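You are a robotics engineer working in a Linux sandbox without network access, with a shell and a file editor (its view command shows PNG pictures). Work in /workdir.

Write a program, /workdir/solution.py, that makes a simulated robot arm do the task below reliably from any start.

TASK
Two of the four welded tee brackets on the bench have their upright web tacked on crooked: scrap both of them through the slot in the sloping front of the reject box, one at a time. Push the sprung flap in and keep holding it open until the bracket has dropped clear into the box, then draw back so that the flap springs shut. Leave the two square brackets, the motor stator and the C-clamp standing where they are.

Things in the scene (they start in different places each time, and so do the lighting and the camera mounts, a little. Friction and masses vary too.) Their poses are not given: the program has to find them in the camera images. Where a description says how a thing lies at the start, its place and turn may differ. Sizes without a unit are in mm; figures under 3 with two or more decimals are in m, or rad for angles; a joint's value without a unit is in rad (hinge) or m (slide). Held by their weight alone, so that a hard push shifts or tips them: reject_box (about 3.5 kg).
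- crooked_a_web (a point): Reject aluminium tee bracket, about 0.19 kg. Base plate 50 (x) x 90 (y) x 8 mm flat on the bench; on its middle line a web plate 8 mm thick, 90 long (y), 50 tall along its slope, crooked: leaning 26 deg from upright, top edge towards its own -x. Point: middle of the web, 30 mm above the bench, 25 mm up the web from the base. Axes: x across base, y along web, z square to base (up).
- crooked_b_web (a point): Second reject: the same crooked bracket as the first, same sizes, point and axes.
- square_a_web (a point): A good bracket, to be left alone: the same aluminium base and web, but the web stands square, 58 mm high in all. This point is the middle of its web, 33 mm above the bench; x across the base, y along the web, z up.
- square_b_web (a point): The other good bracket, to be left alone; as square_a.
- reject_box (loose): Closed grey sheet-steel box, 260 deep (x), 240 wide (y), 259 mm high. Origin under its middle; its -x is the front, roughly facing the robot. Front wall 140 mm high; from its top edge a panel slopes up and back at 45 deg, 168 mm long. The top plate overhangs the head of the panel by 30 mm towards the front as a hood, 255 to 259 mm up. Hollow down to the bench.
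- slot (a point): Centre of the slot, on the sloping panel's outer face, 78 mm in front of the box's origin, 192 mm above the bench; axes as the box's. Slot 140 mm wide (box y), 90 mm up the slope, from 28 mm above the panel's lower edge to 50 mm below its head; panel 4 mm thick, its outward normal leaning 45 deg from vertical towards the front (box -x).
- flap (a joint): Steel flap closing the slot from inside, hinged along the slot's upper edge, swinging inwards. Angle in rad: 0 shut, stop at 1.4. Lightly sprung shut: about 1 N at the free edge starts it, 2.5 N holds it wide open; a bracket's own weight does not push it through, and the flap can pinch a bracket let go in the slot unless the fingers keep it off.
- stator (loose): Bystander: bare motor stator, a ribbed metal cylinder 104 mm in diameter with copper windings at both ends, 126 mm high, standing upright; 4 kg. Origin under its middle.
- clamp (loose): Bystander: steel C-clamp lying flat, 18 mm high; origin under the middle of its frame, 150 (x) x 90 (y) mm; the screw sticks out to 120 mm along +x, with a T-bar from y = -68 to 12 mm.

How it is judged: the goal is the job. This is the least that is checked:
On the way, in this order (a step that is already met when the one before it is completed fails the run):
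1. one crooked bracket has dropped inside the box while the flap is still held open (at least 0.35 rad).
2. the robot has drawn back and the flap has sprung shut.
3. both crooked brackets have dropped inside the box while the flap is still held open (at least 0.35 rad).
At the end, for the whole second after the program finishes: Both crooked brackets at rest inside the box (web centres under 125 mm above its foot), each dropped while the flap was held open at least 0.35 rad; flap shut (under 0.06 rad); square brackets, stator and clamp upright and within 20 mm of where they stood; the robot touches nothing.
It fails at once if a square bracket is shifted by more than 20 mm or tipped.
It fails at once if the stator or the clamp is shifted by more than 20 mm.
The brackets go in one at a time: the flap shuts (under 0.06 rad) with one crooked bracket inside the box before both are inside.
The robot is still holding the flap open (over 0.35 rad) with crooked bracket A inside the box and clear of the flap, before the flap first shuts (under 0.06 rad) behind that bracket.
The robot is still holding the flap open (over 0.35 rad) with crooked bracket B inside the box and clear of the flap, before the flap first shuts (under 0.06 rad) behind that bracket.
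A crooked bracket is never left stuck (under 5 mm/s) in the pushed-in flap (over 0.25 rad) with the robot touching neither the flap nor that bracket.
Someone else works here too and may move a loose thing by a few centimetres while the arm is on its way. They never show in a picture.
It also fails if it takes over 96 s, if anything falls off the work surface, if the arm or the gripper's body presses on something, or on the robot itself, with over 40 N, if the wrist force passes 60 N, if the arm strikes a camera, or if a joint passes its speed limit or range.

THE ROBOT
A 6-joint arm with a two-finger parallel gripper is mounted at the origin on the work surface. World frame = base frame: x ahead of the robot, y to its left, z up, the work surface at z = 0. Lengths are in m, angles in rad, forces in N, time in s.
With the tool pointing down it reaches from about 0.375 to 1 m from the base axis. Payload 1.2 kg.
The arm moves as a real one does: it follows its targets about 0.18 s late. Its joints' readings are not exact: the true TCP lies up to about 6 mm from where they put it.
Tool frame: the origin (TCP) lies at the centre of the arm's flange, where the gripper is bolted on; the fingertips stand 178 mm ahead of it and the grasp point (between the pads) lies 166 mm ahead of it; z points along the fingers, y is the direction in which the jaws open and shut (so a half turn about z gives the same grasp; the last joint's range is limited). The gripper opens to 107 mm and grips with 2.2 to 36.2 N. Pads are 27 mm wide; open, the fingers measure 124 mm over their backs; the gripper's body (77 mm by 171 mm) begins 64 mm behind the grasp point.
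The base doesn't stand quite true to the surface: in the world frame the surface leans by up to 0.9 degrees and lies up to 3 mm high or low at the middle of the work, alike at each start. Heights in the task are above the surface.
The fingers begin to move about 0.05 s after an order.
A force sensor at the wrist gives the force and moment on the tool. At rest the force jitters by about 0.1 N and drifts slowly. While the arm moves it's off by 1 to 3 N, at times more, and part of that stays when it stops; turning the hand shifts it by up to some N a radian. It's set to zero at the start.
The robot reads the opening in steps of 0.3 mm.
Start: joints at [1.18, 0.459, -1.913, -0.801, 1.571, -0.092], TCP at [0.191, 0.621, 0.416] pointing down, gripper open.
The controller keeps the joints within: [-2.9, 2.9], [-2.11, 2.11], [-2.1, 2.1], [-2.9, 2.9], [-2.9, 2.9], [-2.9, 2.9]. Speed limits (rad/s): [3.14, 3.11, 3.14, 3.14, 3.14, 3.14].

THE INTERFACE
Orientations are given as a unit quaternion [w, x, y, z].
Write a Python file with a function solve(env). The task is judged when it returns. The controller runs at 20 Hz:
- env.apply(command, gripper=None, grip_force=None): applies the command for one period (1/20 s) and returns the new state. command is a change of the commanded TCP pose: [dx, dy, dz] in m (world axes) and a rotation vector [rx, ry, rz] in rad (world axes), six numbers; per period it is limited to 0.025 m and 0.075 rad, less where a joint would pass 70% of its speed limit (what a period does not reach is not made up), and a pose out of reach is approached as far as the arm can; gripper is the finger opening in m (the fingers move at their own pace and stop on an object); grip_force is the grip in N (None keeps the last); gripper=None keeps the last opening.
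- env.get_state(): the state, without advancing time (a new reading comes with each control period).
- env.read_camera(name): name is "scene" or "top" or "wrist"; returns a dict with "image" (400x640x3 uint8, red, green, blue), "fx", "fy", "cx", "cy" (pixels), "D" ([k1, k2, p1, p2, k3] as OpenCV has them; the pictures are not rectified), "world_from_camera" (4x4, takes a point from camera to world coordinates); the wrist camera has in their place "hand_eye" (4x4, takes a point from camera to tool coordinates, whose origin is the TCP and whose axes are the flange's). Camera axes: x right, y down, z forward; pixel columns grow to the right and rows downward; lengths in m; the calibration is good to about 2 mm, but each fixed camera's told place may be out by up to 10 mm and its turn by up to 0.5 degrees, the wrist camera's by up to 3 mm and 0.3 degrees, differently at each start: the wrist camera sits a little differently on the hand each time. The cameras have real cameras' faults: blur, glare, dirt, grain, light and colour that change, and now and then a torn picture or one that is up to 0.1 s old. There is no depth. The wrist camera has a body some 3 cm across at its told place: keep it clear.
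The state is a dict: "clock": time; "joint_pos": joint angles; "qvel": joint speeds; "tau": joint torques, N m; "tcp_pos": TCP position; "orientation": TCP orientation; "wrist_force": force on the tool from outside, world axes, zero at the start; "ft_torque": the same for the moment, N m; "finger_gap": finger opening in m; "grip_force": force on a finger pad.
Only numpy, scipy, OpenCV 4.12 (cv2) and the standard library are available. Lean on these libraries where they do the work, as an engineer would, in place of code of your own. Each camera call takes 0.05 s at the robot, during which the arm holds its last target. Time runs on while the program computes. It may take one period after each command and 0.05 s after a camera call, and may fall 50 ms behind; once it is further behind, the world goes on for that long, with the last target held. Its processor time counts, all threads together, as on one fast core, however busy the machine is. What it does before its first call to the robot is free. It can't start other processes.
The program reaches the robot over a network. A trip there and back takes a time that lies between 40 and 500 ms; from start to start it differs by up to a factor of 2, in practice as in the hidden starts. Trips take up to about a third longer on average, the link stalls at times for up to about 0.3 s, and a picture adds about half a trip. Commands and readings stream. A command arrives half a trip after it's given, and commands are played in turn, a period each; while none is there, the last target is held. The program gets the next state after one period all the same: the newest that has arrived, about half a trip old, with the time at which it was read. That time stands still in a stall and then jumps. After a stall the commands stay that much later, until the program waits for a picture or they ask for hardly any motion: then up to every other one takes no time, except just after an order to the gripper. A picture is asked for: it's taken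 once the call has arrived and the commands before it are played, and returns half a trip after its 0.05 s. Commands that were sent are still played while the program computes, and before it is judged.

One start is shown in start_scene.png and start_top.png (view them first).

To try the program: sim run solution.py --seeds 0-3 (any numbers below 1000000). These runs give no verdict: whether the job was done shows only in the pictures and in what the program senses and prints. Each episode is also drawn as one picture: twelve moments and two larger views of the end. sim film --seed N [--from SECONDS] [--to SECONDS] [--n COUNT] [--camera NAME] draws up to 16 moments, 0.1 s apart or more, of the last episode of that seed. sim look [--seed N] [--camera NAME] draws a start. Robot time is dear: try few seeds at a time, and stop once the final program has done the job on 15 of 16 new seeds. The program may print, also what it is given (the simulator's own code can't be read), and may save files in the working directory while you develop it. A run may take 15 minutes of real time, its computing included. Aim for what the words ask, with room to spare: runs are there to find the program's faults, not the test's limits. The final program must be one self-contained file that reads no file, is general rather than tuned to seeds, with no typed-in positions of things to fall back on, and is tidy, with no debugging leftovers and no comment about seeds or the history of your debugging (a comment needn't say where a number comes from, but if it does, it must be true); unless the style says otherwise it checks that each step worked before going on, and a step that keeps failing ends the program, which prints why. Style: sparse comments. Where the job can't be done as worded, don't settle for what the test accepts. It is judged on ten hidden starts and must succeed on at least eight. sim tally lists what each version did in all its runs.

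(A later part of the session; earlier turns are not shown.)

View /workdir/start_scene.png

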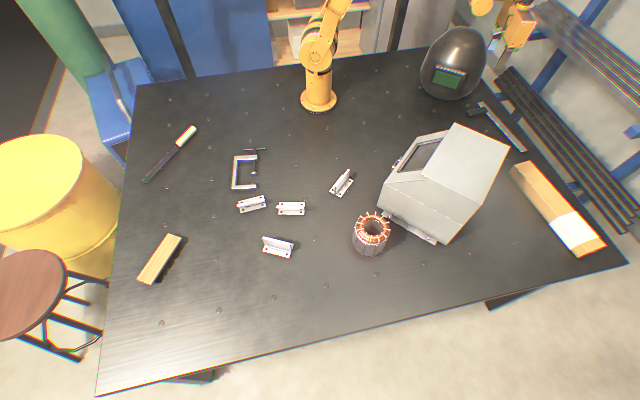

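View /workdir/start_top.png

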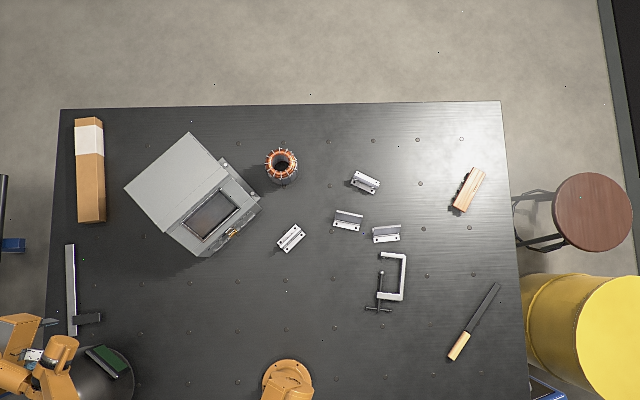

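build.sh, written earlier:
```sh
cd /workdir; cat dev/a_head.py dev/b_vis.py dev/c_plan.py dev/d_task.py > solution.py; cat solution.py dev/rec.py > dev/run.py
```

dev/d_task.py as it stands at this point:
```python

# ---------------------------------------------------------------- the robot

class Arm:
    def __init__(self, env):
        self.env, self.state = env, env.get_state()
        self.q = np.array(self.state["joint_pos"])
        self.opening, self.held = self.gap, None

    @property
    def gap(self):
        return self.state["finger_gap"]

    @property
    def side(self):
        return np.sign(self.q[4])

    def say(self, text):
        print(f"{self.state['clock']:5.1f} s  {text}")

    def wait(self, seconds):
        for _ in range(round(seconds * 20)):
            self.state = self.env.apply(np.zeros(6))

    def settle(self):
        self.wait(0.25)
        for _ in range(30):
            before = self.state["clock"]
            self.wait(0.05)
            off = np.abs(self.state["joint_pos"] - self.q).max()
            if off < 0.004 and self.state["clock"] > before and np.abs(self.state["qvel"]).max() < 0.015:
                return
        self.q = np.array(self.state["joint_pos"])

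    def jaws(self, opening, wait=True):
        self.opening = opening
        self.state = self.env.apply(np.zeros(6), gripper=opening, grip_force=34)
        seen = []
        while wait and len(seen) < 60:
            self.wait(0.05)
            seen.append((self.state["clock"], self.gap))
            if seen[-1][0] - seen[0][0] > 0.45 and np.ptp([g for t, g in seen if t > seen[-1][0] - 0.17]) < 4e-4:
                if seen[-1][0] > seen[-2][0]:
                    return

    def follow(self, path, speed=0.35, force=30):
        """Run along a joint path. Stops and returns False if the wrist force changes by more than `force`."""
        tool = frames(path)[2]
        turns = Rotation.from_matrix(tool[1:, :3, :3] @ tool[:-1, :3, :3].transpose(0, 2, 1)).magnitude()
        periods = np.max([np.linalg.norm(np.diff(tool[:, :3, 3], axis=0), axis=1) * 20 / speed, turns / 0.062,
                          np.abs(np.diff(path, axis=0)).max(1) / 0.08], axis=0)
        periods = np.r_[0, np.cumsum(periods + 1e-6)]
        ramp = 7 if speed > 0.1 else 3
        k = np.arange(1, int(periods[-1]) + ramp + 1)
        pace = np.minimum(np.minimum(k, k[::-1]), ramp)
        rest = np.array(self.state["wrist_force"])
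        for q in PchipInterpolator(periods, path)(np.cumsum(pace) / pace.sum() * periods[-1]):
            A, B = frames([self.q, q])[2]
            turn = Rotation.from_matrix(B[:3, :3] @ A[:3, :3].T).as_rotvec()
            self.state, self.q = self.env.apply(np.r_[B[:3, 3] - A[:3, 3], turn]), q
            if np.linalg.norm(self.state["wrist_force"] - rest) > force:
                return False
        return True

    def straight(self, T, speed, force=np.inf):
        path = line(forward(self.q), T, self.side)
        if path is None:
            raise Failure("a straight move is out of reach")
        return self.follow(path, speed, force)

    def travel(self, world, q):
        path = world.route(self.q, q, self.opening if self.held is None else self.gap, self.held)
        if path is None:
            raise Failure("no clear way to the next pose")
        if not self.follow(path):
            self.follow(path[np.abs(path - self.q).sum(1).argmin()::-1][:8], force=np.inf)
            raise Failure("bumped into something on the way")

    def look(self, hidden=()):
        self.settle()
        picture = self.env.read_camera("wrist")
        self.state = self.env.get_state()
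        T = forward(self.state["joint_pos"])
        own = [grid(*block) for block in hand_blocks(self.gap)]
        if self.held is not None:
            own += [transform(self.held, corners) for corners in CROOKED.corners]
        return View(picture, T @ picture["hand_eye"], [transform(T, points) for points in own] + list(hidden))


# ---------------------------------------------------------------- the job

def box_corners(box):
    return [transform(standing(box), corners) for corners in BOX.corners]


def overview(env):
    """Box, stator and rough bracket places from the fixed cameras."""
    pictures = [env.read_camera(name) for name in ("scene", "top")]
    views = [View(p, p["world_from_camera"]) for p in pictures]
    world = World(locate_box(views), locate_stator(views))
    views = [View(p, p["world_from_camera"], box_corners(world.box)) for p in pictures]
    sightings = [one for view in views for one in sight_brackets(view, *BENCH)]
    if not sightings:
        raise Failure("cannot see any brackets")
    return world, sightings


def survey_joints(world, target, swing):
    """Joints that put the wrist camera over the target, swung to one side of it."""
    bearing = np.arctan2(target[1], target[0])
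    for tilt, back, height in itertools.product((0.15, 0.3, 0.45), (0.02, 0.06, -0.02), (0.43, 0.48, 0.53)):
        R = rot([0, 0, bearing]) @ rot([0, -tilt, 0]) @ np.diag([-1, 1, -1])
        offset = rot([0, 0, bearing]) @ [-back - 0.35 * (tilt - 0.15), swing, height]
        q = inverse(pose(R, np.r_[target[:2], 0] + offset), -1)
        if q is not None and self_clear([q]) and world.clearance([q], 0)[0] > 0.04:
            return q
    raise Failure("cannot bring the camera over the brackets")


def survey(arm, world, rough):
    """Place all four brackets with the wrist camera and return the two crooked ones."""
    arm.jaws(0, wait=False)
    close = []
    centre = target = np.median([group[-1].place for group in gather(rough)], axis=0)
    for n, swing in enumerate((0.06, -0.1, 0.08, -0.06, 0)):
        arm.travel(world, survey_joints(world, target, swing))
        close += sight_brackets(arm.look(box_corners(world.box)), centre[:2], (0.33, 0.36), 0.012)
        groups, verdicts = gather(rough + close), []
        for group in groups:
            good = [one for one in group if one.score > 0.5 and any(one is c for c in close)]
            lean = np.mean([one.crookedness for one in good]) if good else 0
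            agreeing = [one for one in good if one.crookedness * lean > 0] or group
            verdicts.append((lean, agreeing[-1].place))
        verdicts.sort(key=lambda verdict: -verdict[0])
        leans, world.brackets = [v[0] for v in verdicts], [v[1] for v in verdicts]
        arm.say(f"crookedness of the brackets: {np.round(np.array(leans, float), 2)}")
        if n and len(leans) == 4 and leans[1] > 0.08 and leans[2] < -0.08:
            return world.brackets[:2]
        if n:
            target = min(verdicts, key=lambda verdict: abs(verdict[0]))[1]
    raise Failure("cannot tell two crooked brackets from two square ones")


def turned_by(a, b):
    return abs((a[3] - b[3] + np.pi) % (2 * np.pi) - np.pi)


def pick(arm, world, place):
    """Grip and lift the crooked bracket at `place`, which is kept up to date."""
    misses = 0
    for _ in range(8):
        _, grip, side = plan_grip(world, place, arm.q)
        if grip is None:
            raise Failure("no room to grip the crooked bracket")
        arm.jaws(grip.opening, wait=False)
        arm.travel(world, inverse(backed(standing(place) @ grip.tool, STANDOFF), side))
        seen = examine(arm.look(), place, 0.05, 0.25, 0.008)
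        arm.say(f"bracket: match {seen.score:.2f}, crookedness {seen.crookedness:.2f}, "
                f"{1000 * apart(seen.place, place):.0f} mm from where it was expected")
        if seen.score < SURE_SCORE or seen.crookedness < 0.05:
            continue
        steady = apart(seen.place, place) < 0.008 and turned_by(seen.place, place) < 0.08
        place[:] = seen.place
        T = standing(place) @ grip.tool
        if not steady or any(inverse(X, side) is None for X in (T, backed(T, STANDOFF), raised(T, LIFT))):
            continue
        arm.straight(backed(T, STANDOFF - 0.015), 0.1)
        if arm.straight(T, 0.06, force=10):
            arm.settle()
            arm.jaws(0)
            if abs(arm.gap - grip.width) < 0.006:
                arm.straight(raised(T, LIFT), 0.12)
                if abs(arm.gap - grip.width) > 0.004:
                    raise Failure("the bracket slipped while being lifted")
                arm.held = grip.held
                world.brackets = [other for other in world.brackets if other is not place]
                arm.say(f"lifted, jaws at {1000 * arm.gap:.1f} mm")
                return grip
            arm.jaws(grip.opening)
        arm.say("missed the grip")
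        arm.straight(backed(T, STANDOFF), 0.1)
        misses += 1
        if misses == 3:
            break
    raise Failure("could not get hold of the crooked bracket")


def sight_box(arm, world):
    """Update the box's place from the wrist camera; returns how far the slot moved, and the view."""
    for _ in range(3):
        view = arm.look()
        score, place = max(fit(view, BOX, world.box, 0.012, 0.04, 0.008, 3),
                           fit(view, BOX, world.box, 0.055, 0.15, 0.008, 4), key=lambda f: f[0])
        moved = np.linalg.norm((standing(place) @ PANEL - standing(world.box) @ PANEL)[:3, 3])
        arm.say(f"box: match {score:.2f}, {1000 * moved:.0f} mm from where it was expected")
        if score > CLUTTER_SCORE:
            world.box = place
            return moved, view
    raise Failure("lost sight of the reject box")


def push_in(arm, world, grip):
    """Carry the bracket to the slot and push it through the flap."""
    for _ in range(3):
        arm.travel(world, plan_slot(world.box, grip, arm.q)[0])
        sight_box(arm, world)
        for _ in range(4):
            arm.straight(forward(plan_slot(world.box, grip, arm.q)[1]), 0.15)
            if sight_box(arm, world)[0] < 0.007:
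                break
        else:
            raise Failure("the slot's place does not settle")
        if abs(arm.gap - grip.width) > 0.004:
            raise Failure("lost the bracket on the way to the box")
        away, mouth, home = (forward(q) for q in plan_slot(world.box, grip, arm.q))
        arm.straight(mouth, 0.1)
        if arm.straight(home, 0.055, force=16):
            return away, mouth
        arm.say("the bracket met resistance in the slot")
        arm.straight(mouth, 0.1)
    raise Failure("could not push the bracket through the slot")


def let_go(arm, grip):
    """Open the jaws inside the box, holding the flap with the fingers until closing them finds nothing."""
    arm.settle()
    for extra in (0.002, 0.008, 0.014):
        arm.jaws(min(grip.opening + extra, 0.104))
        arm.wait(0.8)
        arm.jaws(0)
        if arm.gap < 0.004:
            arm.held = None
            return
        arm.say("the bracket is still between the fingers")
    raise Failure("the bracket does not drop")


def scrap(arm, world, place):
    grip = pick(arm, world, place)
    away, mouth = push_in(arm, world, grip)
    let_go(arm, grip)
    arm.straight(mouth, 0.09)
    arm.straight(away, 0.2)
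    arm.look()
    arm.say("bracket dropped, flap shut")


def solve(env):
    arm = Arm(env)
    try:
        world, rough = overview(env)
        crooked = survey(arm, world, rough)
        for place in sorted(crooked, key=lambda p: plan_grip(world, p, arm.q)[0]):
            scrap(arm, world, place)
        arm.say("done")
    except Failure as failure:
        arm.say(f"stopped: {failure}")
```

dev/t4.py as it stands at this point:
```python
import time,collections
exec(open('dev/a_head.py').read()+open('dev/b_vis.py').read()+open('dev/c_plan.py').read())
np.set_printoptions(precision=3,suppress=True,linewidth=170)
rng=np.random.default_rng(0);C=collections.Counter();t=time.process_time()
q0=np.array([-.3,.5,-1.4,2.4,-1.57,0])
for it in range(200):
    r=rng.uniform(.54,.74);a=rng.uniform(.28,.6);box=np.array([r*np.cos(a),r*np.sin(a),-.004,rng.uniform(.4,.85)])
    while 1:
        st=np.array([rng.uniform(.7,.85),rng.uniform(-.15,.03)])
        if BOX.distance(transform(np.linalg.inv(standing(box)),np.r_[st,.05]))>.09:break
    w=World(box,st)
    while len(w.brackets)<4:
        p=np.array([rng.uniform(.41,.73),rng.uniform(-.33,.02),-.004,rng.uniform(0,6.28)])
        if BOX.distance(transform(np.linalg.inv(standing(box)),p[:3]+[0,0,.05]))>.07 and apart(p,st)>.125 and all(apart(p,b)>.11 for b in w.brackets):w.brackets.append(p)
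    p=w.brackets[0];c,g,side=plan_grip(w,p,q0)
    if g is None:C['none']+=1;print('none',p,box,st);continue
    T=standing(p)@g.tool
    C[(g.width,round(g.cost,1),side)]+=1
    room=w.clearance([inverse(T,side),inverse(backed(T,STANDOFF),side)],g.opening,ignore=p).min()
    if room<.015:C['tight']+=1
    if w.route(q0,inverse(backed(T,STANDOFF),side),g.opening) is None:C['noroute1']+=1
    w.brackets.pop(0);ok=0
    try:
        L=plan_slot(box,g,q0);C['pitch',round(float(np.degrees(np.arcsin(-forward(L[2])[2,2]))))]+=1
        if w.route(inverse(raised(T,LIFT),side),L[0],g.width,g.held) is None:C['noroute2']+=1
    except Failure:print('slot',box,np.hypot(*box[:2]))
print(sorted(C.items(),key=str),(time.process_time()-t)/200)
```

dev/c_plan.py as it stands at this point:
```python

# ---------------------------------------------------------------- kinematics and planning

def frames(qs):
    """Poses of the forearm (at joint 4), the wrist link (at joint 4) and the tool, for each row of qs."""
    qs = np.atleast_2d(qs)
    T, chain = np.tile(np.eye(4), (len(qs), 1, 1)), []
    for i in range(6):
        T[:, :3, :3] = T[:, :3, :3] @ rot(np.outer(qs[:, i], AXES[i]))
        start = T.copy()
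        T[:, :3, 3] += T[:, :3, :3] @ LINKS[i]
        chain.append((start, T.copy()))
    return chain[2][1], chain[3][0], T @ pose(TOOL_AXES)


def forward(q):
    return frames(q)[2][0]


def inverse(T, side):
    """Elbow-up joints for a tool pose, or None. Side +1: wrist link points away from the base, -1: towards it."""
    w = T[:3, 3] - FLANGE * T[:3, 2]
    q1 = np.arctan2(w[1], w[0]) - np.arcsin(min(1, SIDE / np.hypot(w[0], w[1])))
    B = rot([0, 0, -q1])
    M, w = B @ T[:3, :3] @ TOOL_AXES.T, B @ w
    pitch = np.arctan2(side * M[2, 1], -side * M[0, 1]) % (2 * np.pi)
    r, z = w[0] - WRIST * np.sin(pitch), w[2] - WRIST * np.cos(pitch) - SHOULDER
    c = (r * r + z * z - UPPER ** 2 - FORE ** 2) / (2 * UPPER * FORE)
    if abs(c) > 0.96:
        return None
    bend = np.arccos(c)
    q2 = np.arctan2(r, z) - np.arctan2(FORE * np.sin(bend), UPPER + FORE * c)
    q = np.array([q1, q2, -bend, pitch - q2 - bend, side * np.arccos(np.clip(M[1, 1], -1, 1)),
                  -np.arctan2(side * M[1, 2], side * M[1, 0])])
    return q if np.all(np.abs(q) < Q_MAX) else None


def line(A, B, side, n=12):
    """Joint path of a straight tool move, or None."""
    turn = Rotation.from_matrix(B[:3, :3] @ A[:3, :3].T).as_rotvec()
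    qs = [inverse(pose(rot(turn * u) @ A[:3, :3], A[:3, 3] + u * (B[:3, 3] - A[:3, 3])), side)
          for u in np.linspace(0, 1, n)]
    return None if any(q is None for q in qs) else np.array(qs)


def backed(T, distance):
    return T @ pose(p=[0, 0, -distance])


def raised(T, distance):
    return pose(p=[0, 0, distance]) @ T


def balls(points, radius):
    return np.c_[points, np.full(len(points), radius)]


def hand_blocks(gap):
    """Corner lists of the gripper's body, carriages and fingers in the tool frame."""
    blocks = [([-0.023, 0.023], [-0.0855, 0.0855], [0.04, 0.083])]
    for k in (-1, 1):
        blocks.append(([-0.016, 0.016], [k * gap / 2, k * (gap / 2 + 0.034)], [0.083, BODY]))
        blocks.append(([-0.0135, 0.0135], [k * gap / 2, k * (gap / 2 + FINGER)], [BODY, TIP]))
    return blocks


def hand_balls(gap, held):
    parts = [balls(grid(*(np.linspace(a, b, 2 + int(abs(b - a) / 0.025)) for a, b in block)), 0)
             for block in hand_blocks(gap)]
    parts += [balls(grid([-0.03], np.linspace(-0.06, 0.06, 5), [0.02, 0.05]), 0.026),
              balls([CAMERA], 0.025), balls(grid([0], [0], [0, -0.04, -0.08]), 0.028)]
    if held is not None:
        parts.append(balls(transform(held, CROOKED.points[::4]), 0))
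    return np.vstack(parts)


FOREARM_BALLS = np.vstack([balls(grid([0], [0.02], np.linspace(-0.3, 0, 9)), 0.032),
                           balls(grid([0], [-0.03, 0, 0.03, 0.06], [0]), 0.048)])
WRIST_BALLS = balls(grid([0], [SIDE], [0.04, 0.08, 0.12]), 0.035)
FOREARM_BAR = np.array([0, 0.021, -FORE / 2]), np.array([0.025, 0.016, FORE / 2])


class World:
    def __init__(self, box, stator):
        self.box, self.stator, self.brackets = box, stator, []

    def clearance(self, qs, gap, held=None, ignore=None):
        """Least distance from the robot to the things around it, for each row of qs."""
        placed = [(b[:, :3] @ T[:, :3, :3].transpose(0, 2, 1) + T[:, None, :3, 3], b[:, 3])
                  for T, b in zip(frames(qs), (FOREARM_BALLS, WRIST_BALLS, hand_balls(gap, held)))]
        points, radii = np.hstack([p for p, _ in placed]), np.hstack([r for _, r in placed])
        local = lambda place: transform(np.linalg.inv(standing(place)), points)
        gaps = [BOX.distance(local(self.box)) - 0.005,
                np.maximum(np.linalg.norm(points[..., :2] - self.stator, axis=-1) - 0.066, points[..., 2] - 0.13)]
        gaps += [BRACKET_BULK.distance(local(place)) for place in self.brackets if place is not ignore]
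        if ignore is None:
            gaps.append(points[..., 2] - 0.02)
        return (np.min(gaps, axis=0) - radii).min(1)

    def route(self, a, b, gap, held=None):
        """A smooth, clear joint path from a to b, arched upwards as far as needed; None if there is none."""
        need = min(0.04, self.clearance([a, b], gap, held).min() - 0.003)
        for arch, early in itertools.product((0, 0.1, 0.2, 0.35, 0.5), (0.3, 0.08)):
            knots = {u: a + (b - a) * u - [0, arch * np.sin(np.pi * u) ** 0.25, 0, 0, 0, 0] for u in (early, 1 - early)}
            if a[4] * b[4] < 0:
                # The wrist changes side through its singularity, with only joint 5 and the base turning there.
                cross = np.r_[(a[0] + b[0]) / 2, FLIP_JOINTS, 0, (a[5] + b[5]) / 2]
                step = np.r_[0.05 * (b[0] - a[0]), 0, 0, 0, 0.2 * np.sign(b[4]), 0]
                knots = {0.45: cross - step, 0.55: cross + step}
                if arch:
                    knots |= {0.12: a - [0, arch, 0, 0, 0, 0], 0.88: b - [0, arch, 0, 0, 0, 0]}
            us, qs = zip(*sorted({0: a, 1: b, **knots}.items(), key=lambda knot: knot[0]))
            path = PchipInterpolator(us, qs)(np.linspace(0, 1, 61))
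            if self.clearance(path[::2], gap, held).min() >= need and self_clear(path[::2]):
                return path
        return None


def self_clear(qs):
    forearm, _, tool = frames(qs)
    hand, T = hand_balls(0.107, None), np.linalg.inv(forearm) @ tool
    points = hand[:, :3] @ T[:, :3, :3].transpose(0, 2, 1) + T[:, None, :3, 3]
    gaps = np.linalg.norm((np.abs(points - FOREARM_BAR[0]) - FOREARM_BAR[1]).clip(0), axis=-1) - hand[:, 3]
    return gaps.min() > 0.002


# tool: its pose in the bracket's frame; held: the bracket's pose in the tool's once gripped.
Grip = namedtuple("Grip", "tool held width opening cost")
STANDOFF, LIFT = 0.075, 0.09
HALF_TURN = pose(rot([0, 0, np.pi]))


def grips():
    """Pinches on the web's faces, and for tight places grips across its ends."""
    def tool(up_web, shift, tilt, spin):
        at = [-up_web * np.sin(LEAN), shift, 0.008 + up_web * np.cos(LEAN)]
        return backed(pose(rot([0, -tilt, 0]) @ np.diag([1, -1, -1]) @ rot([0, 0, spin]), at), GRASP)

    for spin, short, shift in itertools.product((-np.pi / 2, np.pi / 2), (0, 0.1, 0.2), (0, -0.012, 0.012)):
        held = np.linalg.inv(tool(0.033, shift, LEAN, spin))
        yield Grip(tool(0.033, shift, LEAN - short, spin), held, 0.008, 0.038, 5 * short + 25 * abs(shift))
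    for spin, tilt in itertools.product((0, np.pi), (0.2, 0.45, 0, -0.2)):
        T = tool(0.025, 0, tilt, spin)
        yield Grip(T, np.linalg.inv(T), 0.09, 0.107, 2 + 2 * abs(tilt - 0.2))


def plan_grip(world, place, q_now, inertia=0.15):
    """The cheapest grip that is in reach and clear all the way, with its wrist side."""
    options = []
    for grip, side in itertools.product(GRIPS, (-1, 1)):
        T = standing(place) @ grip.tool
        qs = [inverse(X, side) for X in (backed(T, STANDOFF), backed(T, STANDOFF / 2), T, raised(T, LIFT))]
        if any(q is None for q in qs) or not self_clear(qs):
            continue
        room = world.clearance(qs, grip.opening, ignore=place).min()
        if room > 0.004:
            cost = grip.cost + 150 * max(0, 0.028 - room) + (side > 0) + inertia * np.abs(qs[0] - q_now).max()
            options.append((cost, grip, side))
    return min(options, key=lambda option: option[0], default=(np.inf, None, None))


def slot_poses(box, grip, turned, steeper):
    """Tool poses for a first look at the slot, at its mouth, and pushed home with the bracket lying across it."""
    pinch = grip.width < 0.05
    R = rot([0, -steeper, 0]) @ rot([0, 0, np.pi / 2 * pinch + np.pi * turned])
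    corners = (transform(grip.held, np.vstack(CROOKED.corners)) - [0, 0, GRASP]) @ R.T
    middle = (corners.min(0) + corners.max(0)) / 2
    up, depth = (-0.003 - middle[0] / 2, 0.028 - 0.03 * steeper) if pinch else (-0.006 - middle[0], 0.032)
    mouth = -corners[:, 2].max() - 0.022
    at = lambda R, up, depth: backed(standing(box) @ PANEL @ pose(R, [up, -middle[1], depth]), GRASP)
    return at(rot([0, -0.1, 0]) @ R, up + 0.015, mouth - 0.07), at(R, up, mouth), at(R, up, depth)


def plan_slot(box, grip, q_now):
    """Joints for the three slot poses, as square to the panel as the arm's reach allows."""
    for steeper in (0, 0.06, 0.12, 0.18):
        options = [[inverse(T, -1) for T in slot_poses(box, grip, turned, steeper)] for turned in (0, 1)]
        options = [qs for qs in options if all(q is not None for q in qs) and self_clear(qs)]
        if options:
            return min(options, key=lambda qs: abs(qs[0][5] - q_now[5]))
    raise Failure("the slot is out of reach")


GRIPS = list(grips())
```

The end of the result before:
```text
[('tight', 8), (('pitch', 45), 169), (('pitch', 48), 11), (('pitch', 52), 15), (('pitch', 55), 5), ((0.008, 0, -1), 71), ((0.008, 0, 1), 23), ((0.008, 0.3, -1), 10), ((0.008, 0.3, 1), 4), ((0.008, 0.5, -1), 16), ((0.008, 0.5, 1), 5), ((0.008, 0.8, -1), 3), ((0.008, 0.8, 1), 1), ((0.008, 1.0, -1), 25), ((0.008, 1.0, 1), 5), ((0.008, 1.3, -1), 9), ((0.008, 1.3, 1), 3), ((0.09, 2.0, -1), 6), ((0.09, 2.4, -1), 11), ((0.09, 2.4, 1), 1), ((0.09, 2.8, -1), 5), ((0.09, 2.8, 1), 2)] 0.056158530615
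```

```bash
cd /workdir; sim run dev/run.py --seeds 1
```

```text
seed 1: ran (42.13 s, 1.92 s of it while the program computed)
  peaks (forces smoothed over 0.04 s; joint_speed as a share of its limit): {'wrist_N': 6.7, 'joint_speed': 0.51}
  printed:
      5.5 s  crookedness of the brackets: [ 0.3   0.12 -0.08 -0.25]
      7.2 s  crookedness of the brackets: [ 0.35  0.2  -0.13 -0.29]
      9.7 s  bracket: match 0.65, crookedness 0.28, 3 mm from where it was expected
     13.0 s  lifted, jaws at 8.0 mm
     15.3 s  box: match 0.54, 12 mm from where it was expected
     16.8 s  box: match 0.59, 1 mm from where it was expected
     23.8 s  bracket dropped, flap shut
     26.4 s  bracket: match 0.80, crookedness 0.29, 5 mm from where it was expected
     29.8 s  lifted, jaws at 8.0 mm
     32.2 s  box: match 0.57, 1 mm from where it was expected
     33.8 s  box: match 0.58, 1 mm from where it was expected
     40.8 s  bracket dropped, flap shut
     40.8 s  done
    data/r45433.pkl
seed 1 drawn, picture: /workdir/pics/film_7_1.png
1 run
```

```bash
cd /workdir; sim film --seed 1 --from 17 --to 23 --n 16 --camera wrist; cat > dev/show.py <<'E'
import pickle,sys,cv2,numpy as np
log,pics=pickle.load(open(sys.argv[1],'rb'))
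I=[]
for p in pics[4:]:
    i=np.uint8(255*(p['image'][...,::-1]/255)**.7).copy();cv2.putText(i,'%.1f'%p['state']['clock'],(5,20),0,.6,(0,255,255));I.append(i)
while len(I)%3:I.append(I[0]*0)
cv2.imwrite('z.png',np.vstack([np.hstack(I[k:k+3]) for k in range(0,len(I),3)]))
if len(sys.argv)>2:
  for s in log[::2]:
    if float(sys.argv[2])<s['clock']<float(sys.argv[3]):print('%.2f'%s['clock'],np.round(s['tcp_pos'],3),np.round(s['wrist_force'],1),round(s['finger_gap']*1000,1),round(s['grip_force'],1))
E
python3 dev/show.py data/r45433.pkl 10 23
```

View /workdir/pics/film_7_1.png

View /workdir/z.png

```text
picture: /workdir/pics/part_0_1.png
10.07 [0.428 0.049 0.238] [-0.7  5.5 -1.2] 37.9 0.0
10.17 [0.428 0.046 0.235] [-1.1  5.6 -0.6] 37.9 0.0
10.27 [0.428 0.045 0.231] [-0.7  5.3 -0.7] 37.9 0.0
10.37 [0.429 0.042 0.227] [-0.9  5.3 -0.9] 37.9 0.0
10.47 [0.429 0.04  0.222] [-0.9  5.4 -1. ] 37.9 0.0
10.57 [0.43  0.038 0.217] [-1.   5.6 -1.5] 37.9 0.0
10.67 [0.431 0.035 0.212] [-1.2  5.5 -1.1] 37.9 0.0
10.77 [0.432 0.033 0.206] [-1.3  5.6 -1.3] 37.9 0.0
10.87 [0.433 0.031 0.201] [-1.4  5.6 -1. ] 37.9 0.0
10.97 [0.434 0.028 0.196] [-1.   5.6 -0.7] 37.9 0.0
11.07 [0.434 0.026 0.191] [-1.4  5.6 -0.8] 37.9 0.0
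11.17 [0.435 0.023 0.186] [-1.   5.3 -1.2] 37.9 0.0
11.27 [0.436 0.022 0.183] [-0.9  5.3 -1.3] 37.9 0.0
11.37 [0.436 0.021 0.181] [-0.9  5.5 -1.1] 37.9 0.0
11.47 [0.436 0.021 0.181] [-0.8  5.4 -1.2] 37.9 0.0
11.57 [0.436 0.021 0.181] [-1.   5.4 -1.2] 29.6 0.0
11.66 [0.436 0.021 0.181] [-0.9  5.4 -1. ] 11.8 0.0
11.77 [0.436 0.021 0.181] [-0.9  5.4 -3. ] 8.0 33.9
11.87 [0.436 0.021 0.181] [-1.   5.4 -3.1] 8.0 33.9
11.97 [0.436 0.021 0.181] [-0.9  5.3 -3.1] 8.0 33.9
12.07 [0.436 0.021 0.181] [-0.9  5.3 -3.1] 8.0 33.9
12.17 [0.436 0.021 0.181] [-0.9  5.5 -3.5] 8.0 33.9
12.27 [0.436 0.021 0.184] [-1.   5.7 -3.7] 8.0 33.9
12.37 [0.436 0.021 0.19 ] [-1.   5.2 -3.6] 8.0 33.9
12.47 [0.436 0.021 0.199] [-1.2  5.7 -2.9] 8.0 33.9
12.57 [0.436 0.021 0.21 ] [-0.8  5.5 -2.8] 8.0 33.9
12.67 [0.436 0.021 0.221] [-0.8  5.4 -2.5] 8.0 33.9
12.77 [0.436 0.021 0.232] [-1.4  5.  -2.6] 8.0 33.9
12.87 [0.436 0.021 0.244] [-0.6  5.4 -3.3] 8.0 33.9
12.96 [0.436 0.021 0.253] [-0.8  5.8 -2.4] 8.0 33.9
13.07 [0.436 0.021 0.262] [-1.   5.5 -2.7] 8.0 33.9
13.17 [0.436 0.021 0.268] [-1.1  5.7 -2.5] 8.0 33.9
13.26 [0.436 0.021 0.27 ] [-0.8  5.4 -3.2] 8.0 33.9
13.37 [0.437 0.024 0.273] [-1.   5.3 -2.9] 8.0 33.9
13.46 [0.437 0.029 0.278] [-1.1  4.2 -3. ] 8.0 33.9
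13.57 [0.438 0.038 0.287] [-0.8  4.6 -2.2] 8.0 33.9
13.67 [0.438 0.048 0.296] [ 0.2  5.  -2.7] 8.0 33.9
13.77 [0.438 0.059 0.307] [ 0.1  4.5 -2.1] 8.0 33.9
13.87 [0.437 0.071 0.318] [ 0.1  4.4 -2.2] 8.0 33.9
13.96 [0.436 0.081 0.328] [-0.6  5.2 -1.3] 8.0 33.9
14.07 [0.434 0.094 0.341] [-0.4  3.3 -1.2] 8.0 33.9
14.16 [0.432 0.104 0.352] [ 0.2  4.2 -0.2] 8.0 33.9
14.27 [0.428 0.117 0.365] [-0.4  2.8 -0.5] 8.0 33.9
14.36 [0.425 0.128 0.376] [-0.7  2.9 -0.6] 8.0 33.9
14.47 [0.42 0.14 0.39] [-0.4  4.1 -1.2] 8.0 33.9
14.57 [0.414 0.151 0.403] [-0.7  3.  -1.3] 8.0 33.9
14.67 [0.409 0.16  0.414] [ 0.1  2.2 -0.3] 8.0 33.9
14.77 [0.404 0.167 0.423] [-0.1  2.3 -0.8] 8.0 33.9
14.87 [0.402 0.171 0.427] [-0.5  1.5 -0.2] 8.0 33.9
14.97 [0.401 0.172 0.429] [-0.3  1.4 -0.7] 8.0 33.9
15.07 [0.401 0.173 0.429] [-0.2  1.3 -0.9] 8.0 33.9
15.17 [0.401 0.173 0.429] [-0.2  1.2 -1. ] 8.0 33.9
15.50 [0.401 0.173 0.429] [-0.1  1.2 -1.1] 8.0 33.9
15.60 [0.401 0.173 0.429] [-0.4  1.1 -1. ] 8.0 33.9
15.69 [0.402 0.173 0.428] [-0.3  1.3 -0.8] 8.0 33.9
15.80 [0.403 0.174 0.423] [-0.3  1.3 -0.9] 8.0 33.9
15.90 [0.406 0.175 0.413] [-0.3  1.2 -1.2] 8.0 33.9
16.00 [0.41  0.177 0.401] [ 0.   0.7 -0.6] 8.0 33.9
16.10 [0.414 0.178 0.388] [-0.8  0.8 -1.3] 8.0 33.9
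16.19 [0.418 0.18  0.376] [-0.5  1.2 -1.4] 8.0 33.9
16.30 [0.422 0.181 0.364] [-0.2  1.7 -1.2] 8.0 33.9
16.40 [0.424 0.182 0.358] [-0.2  1.3 -1.2] 8.0 33.9
16.50 [0.424 0.182 0.355] [-0.4  1.1 -1.2] 8.0 33.9
16.60 [0.425 0.182 0.354] [-0.4  1.2 -1. ] 8.0 33.9
16.93 [0.425 0.182 0.354] [-0.5  1.2 -0.9] 8.0 33.9
17.02 [0.425 0.182 0.354] [-0.6  1.2 -0.8] 8.0 33.9
17.12 [0.425 0.182 0.353] [-0.5  1.3 -0.8] 8.0 33.9
17.23 [0.425 0.182 0.353] [-0.5  1.2 -0.9] 8.0 33.9
17.32 [0.426 0.183 0.351] [-0.7  0.8 -1.1] 8.0 33.9
17.42 [0.428 0.185 0.348] [-0.6  0.9 -1. ] 8.0 33.9
17.52 [0.431 0.188 0.344] [-0.2  1.2 -0.9] 8.0 33.9
17.62 [0.433 0.19  0.34 ] [-0.6  1.2 -0.9] 8.0 33.9
17.73 [0.436 0.193 0.337] [-0.2  1.8 -1. ] 8.0 33.9
17.82 [0.439 0.196 0.333] [-1.   0.5  0.2] 8.0 33.9
17.93 [0.442 0.199 0.329] [-1.   0.6  0.3] 8.0 33.9
18.02 [0.444 0.201 0.326] [-1.3  0.5  0.3] 8.0 33.9
18.12 [0.447 0.204 0.322] [-1.   0.2  0.4] 8.0 33.9
18.23 [0.45  0.207 0.318] [-1.5  0.   0.4] 8.0 33.9
18.32 [0.453 0.209 0.314] [-1.3  0.2  0.1] 8.0 33.9
18.43 [0.455 0.212 0.31 ] [-1.6 -0.   0.2] 8.0 33.9
18.52 [0.458 0.214 0.306] [-4.1 -2.1  1.4] 8.0 33.9
18.62 [0.461 0.217 0.302] [-4.1 -2.5  0.2] 8.0 33.9
18.72 [0.463 0.22  0.298] [-3.9 -2.6 -0.2] 8.0 33.9
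18.82 [0.466 0.223 0.294] [-3.6 -2.1 -0.6] 8.0 33.9
18.93 [0.469 0.226 0.29 ] [-3.4 -1.8 -0.9] 8.0 33.9
19.02 [0.472 0.228 0.286] [-3.3 -1.6 -1.2] 8.0 33.9
19.12 [0.474 0.231 0.283] [-3.1 -1.7 -1.9] 8.0 33.9
19.23 [0.475 0.232 0.281] [-2.8 -1.4 -1.6] 8.0 33.9
19.32 [0.476 0.232 0.281] [-2.9 -1.3 -1.7] 8.0 33.9
19.42 [0.476 0.232 0.281] [-2.  -0.7 -0.6] 8.7 1.8
19.52 [0.476 0.232 0.281] [-3.3 -3.2 -3.7] 25.8 5.8
19.62 [0.476 0.232 0.281] [-2.9 -1.8 -3.6] 37.9 2.3
19.73 [0.476 0.232 0.281] [-3.  -1.6 -4.5] 39.7 2.3
19.82 [0.476 0.232 0.281] [-2.9 -1.8 -4.3] 40.0 2.3
19.93 [0.476 0.232 0.281] [-2.9 -1.7 -4.5] 40.0 2.3
20.02 [0.476 0.232 0.281] [-2.9 -1.7 -4.5] 40.0 2.3
20.12 [0.476 0.232 0.281] [-2.9 -1.7 -4.4] 40.0 2.3
20.23 [0.476 0.232 0.281] [-2.8 -1.7 -4.2] 40.0 2.3
20.32 [0.476 0.232 0.281] [-2.9 -1.8 -4.2] 40.0 2.3
20.43 [0.476 0.232 0.281] [-2.7 -1.8 -4.3] 40.0 2.3
20.52 [0.476 0.232 0.281] [-2.7 -1.8 -4.2] 40.0 2.3
20.62 [0.476 0.232 0.281] [-2.8 -1.9 -4.3] 40.0 2.3
20.73 [0.476 0.232 0.281] [-2.8 -1.9 -4.2] 40.0 2.3
20.82 [0.476 0.232 0.281] [-3.4 -2.8  2.4] 38.3 2.3
20.92 [0.476 0.232 0.281] [-3.3 -1.7  4.4] 24.0 1.9
21.02 [0.476 0.232 0.281] [-2.5 -0.9  4.3] 4.5 1.5
21.12 [0.476 0.232 0.281] [-2.4 -0.6  4.4] 0.7 1.5
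21.23 [0.476 0.232 0.281] [-2.4 -0.7  4.3] 0.3 1.5
21.32 [0.476 0.232 0.281] [-2.4 -0.7  4.4] 0.3 1.5
21.43 [0.476 0.232 0.281] [-2.4 -0.7  4.1] 0.3 1.5
21.52 [0.476 0.232 0.282] [-1.6 -1.4 -0.3] 0.3 1.4
21.62 [0.473 0.23  0.284] [-2.4 -1.5 -1.4] 0.3 1.3
21.73 [0.469 0.226 0.29 ] [-2.6 -1.4  0.2] 0.3 1.2
21.82 [0.465 0.221 0.297] [-2.5 -0.7  0.8] 0.3 1.1
21.93 [0.46  0.217 0.304] [-2.3 -0.5  0.8] 0.3 0.9
22.02 [0.456 0.213 0.31 ] [-0.4  1.2  0.9] 0.3 0.0
22.12 [0.452 0.208 0.316] [-0.1  1.3  0.6] 0.3 0.0
22.23 [0.447 0.204 0.322] [0.1 1.1 0.9] 0.3 0.0
22.32 [0.443 0.199 0.328] [-0.2  1.1  0.8] 0.3 0.0
22.43 [0.438 0.195 0.334] [-0.1  0.9  0.9] 0.3 0.0
22.52 [0.434 0.191 0.34 ] [-0.4  1.   1.2] 0.3 0.0
22.62 [0.43  0.187 0.346] [-0.7  1.   1.3] 0.3 0.0
22.73 [0.427 0.184 0.351] [-0.2  0.7  1.2] 0.3 0.0
22.82 [0.425 0.182 0.355] [-0.   1.3  1. ] 0.3 0.0
22.93 [0.422 0.18  0.362] [-0.1  1.5  0.8] 0.3 0.0
```

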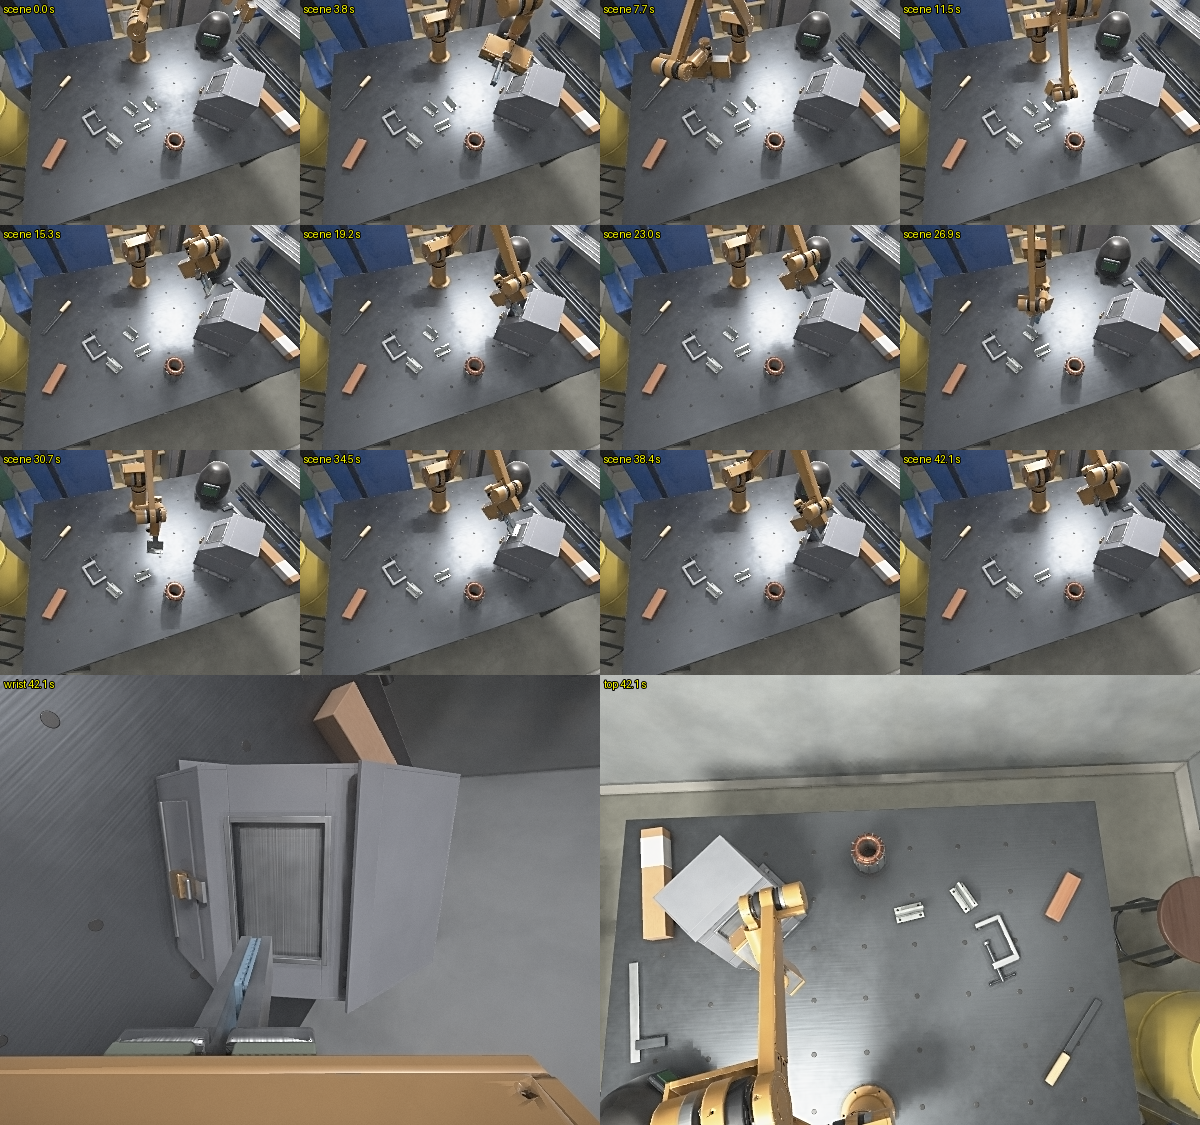

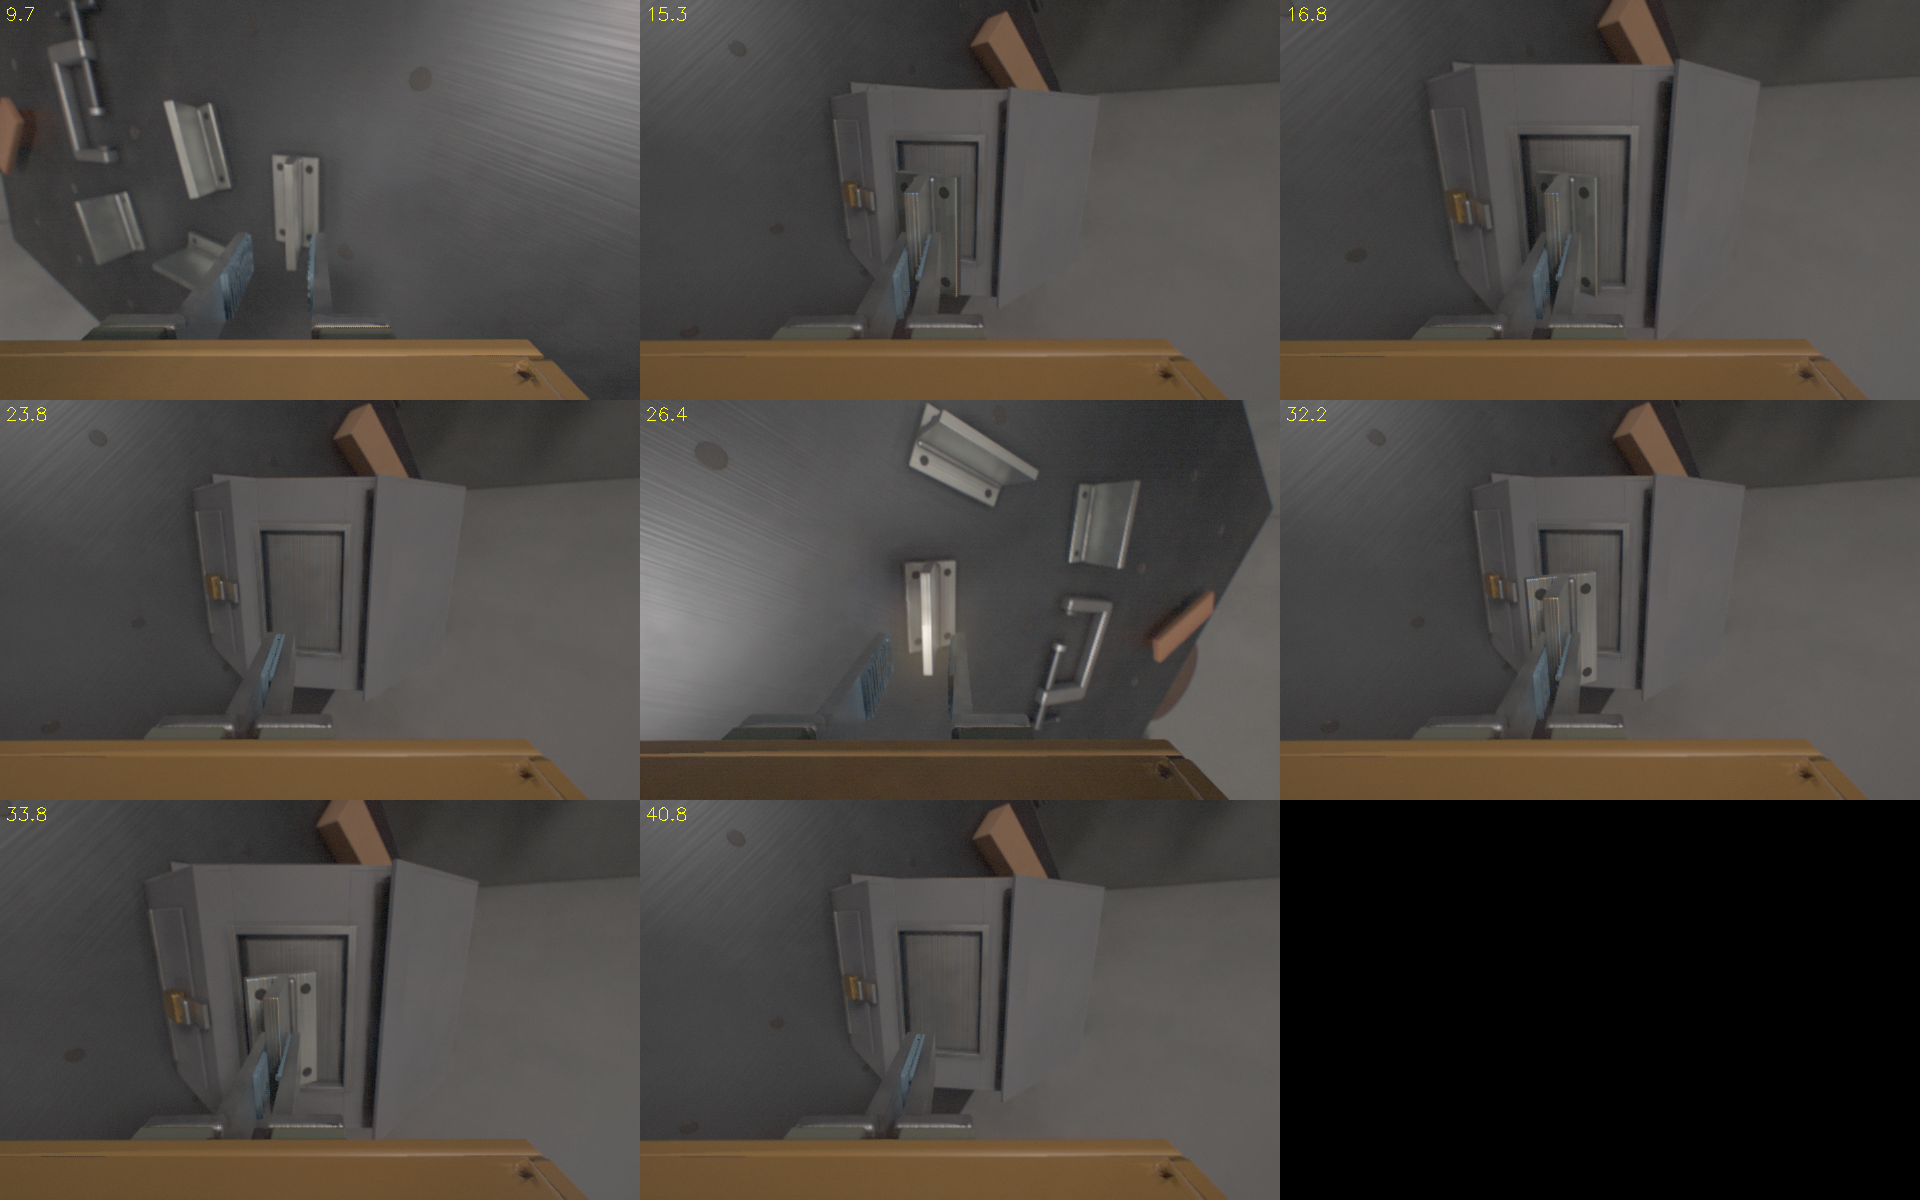

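View /workdir/pics/part_0_1.png

```bash
cd /workdir; sim film --seed 1 --from 36.1 --to 37.6 --n 16 --camera wrist
```

View /workdir/pics/part_1_1.png

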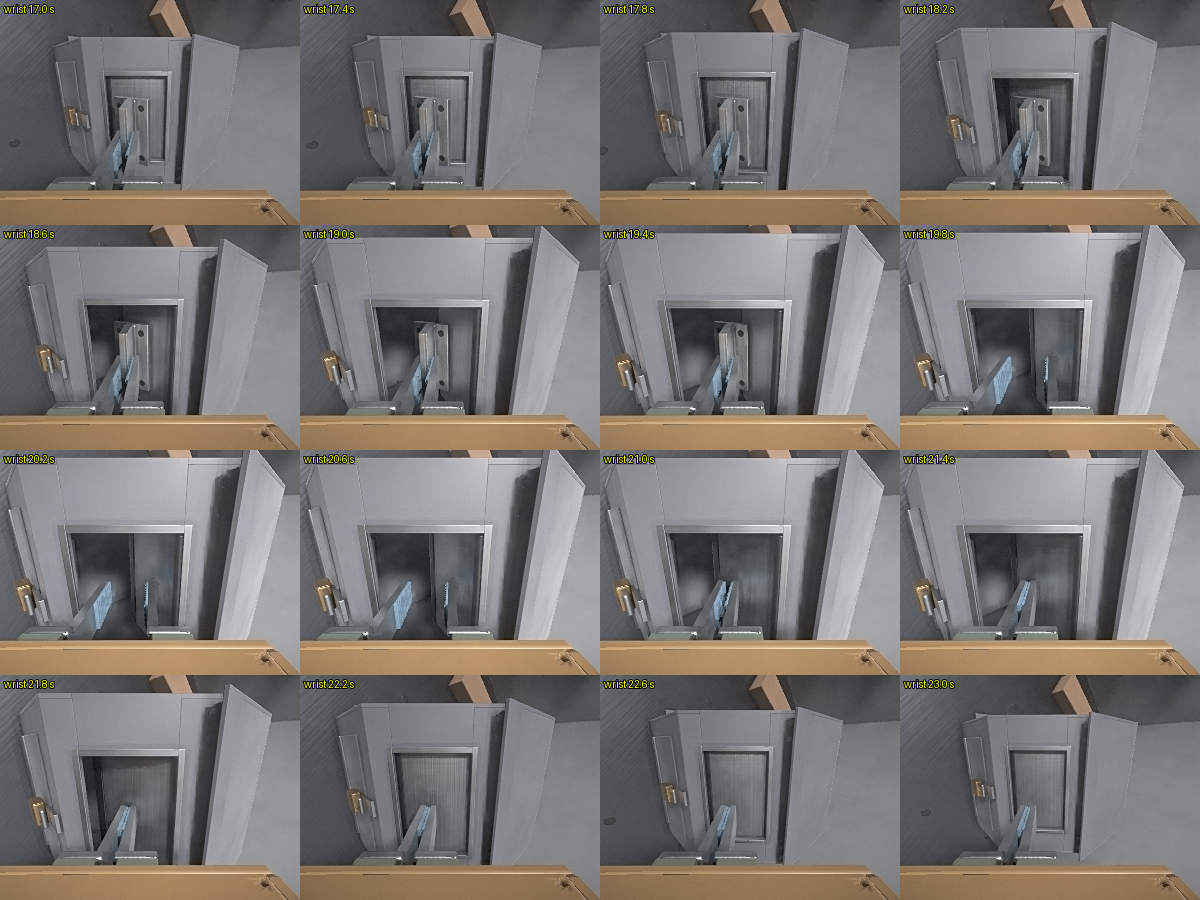

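```text
picture: /workdir/pics/part_1_1.png
```

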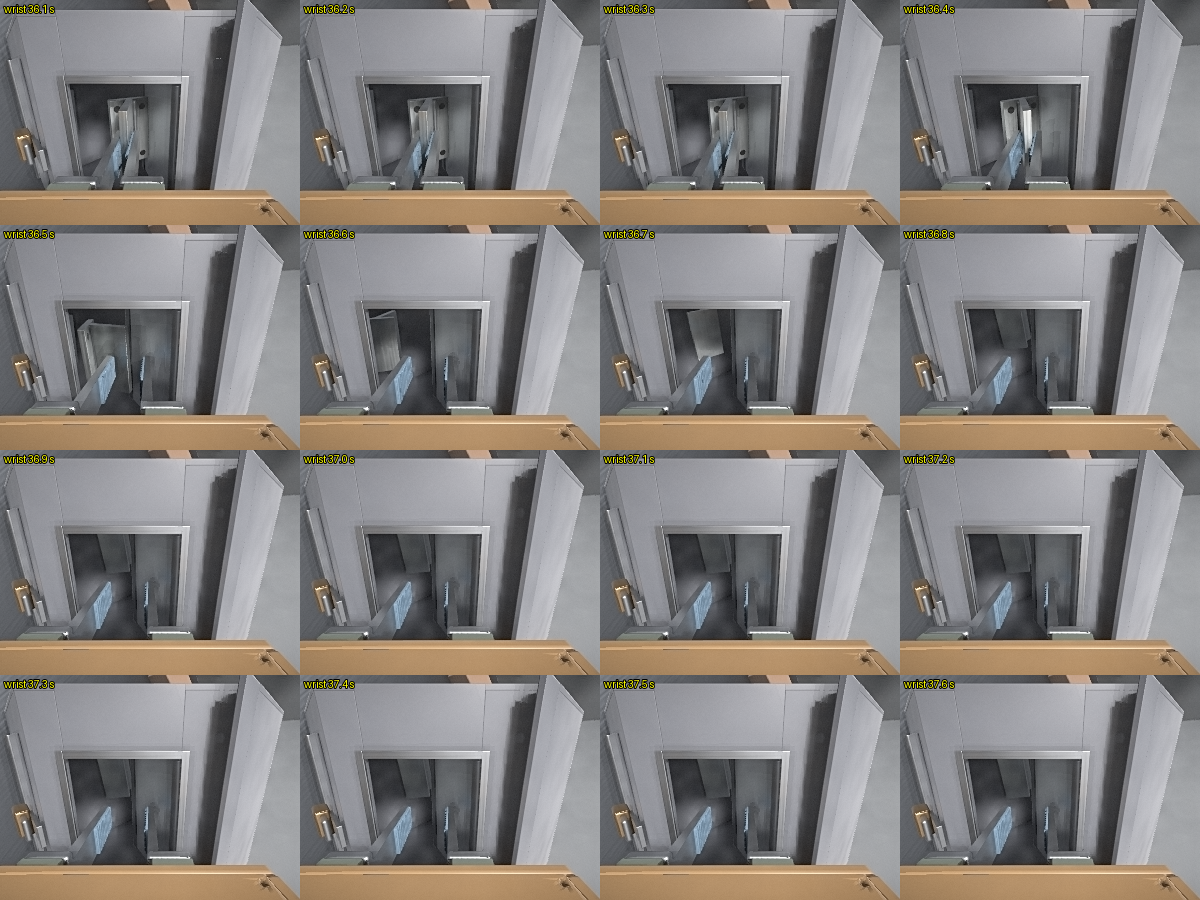

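```bash
cd /workdir; python3 - <<'E'
s=open('dev/d_task.py').read()
a=s.index("def let_go");b=s.index("def solve")
s=s[:a]+'''def let_go(arm, grip):
    """Open the jaws inside the box, the fingers holding the flap, until closing them finds nothing."""
    arm.settle()
    for opening in (0.04, 0.046, 0.052):
        arm.jaws(max(opening, grip.width + 0.011))
        arm.wait(1.0)
        arm.jaws(0)
        if arm.gap < 0.004:
            arm.held = None
            return
        arm.say("the bracket is still between the fingers")
    raise Failure("the bracket does not drop")


def draw_back(arm, world, mouth):
    """Leave the slot, feeling on the way that the flap follows the fingertips until it is nearly shut."""
    home, panel = forward(arm.q), standing(world.box) @ PANEL
    depth = (np.linalg.inv(panel) @ backed(home, -TIP))[2, 3]
    for tip_depth in (0.013, 0.016, 0.019):
        holding = arm.state["grip_force"]
        arm.straight(pose(p=(tip_depth - depth) * panel[:3, 2]) @ home, 0.08)
        arm.settle()
        following = arm.state["grip_force"]
        arm.say(f"flap on the fingers: {holding:.1f} N held open, {following:.1f} N nearly shut")
        if min(holding, following) > 0.1:
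            arm.straight(mouth, 0.1)
            return
        arm.straight(home, 0.05, force=16)
        arm.wait(1.0)
    arm.straight(mouth, 0.1)
    raise Failure("the flap does not spring back")


def scrap(arm, world, place):
    grip = pick(arm, world, place)
    away, mouth = push_in(arm, world, grip)
    let_go(arm, grip)
    draw_back(arm, world, mouth)
    arm.straight(away, 0.2)
    arm.settle()
    arm.say("bracket scrapped")


'''+s[b:]
s=s.replace("""    misses = 0
""","""    misses = doubts = 0
""").replace("""        arm.travel(world, inverse(backed(standing(place) @ grip.tool, STANDOFF), side))
""","""        spots = (inverse(backed(standing(place) @ grip.tool, STANDOFF + more), side) for more in (0.03 * (doubts % 3), 0))
        arm.travel(world, next(q for q in spots if q is not None))
""").replace("""seen.crookedness < 0.05:
""","""seen.crookedness < 0.05:
            doubts += 1
""").replace("; returns how far the slot moved, and the view."," and return how far the slot moved.").replace("return moved, view","return moved").replace("sight_box(arm, world)[0]","sight_box(arm, world)")
open('dev/d_task.py','w').write(s)
s=open('dev/c_plan.py').read()
s=s.replace("""        for arch, early in""","""        best, most = None, 0.005
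        for arch, early in""").replace("""            if self.clearance(path[::2], gap, held).min() >= need and self_clear(path[::2]):
                return path
        return None
""","""            room = self.clearance(path[::2], gap, held).min() if self_clear(path[::2]) else -np.inf
            if room >= need:
                return path
            if room > most:
                best, most = path, room
        return best
""")
open('dev/c_plan.py','w').write(s)
E
sh dev/build.sh; (cat dev/run.py; echo "GRIPS=[g for g in GRIPS if g.width>.05]") > dev/runB.py; sim run dev/runB.py --seeds 3;  sim run dev/run.py --seeds 4
```

```text
seed 3: ran (43.04 s, 1.24 s of it while the program computed)
  peaks (forces smoothed over 0.04 s; joint_speed as a share of its limit): {'wrist_N': 5.06, 'joint_speed': 0.5}; upsets: ['crooked_a was moved 25 mm at 4.4 s']
  printed:
      6.4 s  crookedness of the brackets: [ 0.38  0.33 -0.2  -0.27]
      8.1 s  crookedness of the brackets: [ 0.33  0.3  -0.25 -0.27]
     10.0 s  bracket: match 0.76, crookedness 0.42, 2 mm from where it was expected
     13.4 s  lifted, jaws at 89.8 mm
     15.3 s  box: match 0.76, 8 mm from where it was expected
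     16.8 s  box: match 0.70, 2 mm from where it was expected
     22.3 s  flap on the fingers: 1.4 N held open, 1.2 N nearly shut
     24.2 s  bracket scrapped
     26.8 s  bracket: match 0.85, crookedness 0.34, 4 mm from where it was expected
     30.3 s  lifted, jaws at 89.8 mm
     32.8 s  box: match 0.83, 1 mm from where it was expected
     34.1 s  box: match 0.65, 1 mm from where it was expected
     39.8 s  flap on the fingers: 1.7 N held open, 1.6 N nearly shut
     41.7 s  bracket scrapped
     41.7 s  done
    data/r78808.pkl
seed 3 drawn, picture: /workdir/pics/film_8_3.png
1 run
seed 4: ran (42.85 s, 1.73 s of it while the program computed)
  peaks (forces smoothed over 0.04 s; joint_speed as a share of its limit): {'wrist_N': 6.92, 'joint_speed': 0.5}
  printed:
      5.4 s  crookedness of the brackets: [ 0.31  0.2  -0.26 -0.32]
      7.0 s  crookedness of the brackets: [ 0.31  0.28 -0.14 -0.28]
      9.5 s  bracket: match 0.75, crookedness 0.37, 4 mm from where it was expected
     12.9 s  lifted, jaws at 8.0 mm
     15.7 s  box: match 0.69, 12 mm from where it was expected
     17.2 s  box: match 0.68, 2 mm from where it was expected
     22.6 s  flap on the fingers: 1.6 N held open, 1.4 N nearly shut
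     24.6 s  bracket scrapped
     26.5 s  bracket: match 0.77, crookedness 0.39, 1 mm from where it was expected
     30.0 s  lifted, jaws at 8.0 mm
     32.6 s  box: match 0.67, 2 mm from where it was expected
     34.0 s  box: match 0.69, 2 mm from where it was expected
     39.5 s  flap on the fingers: 1.6 N held open, 1.4 N nearly shut
     41.5 s  bracket scrapped
     41.5 s  done
    data/r40809.pkl
seed 4 drawn, picture: /workdir/pics/film_9_4.png
1 run
```

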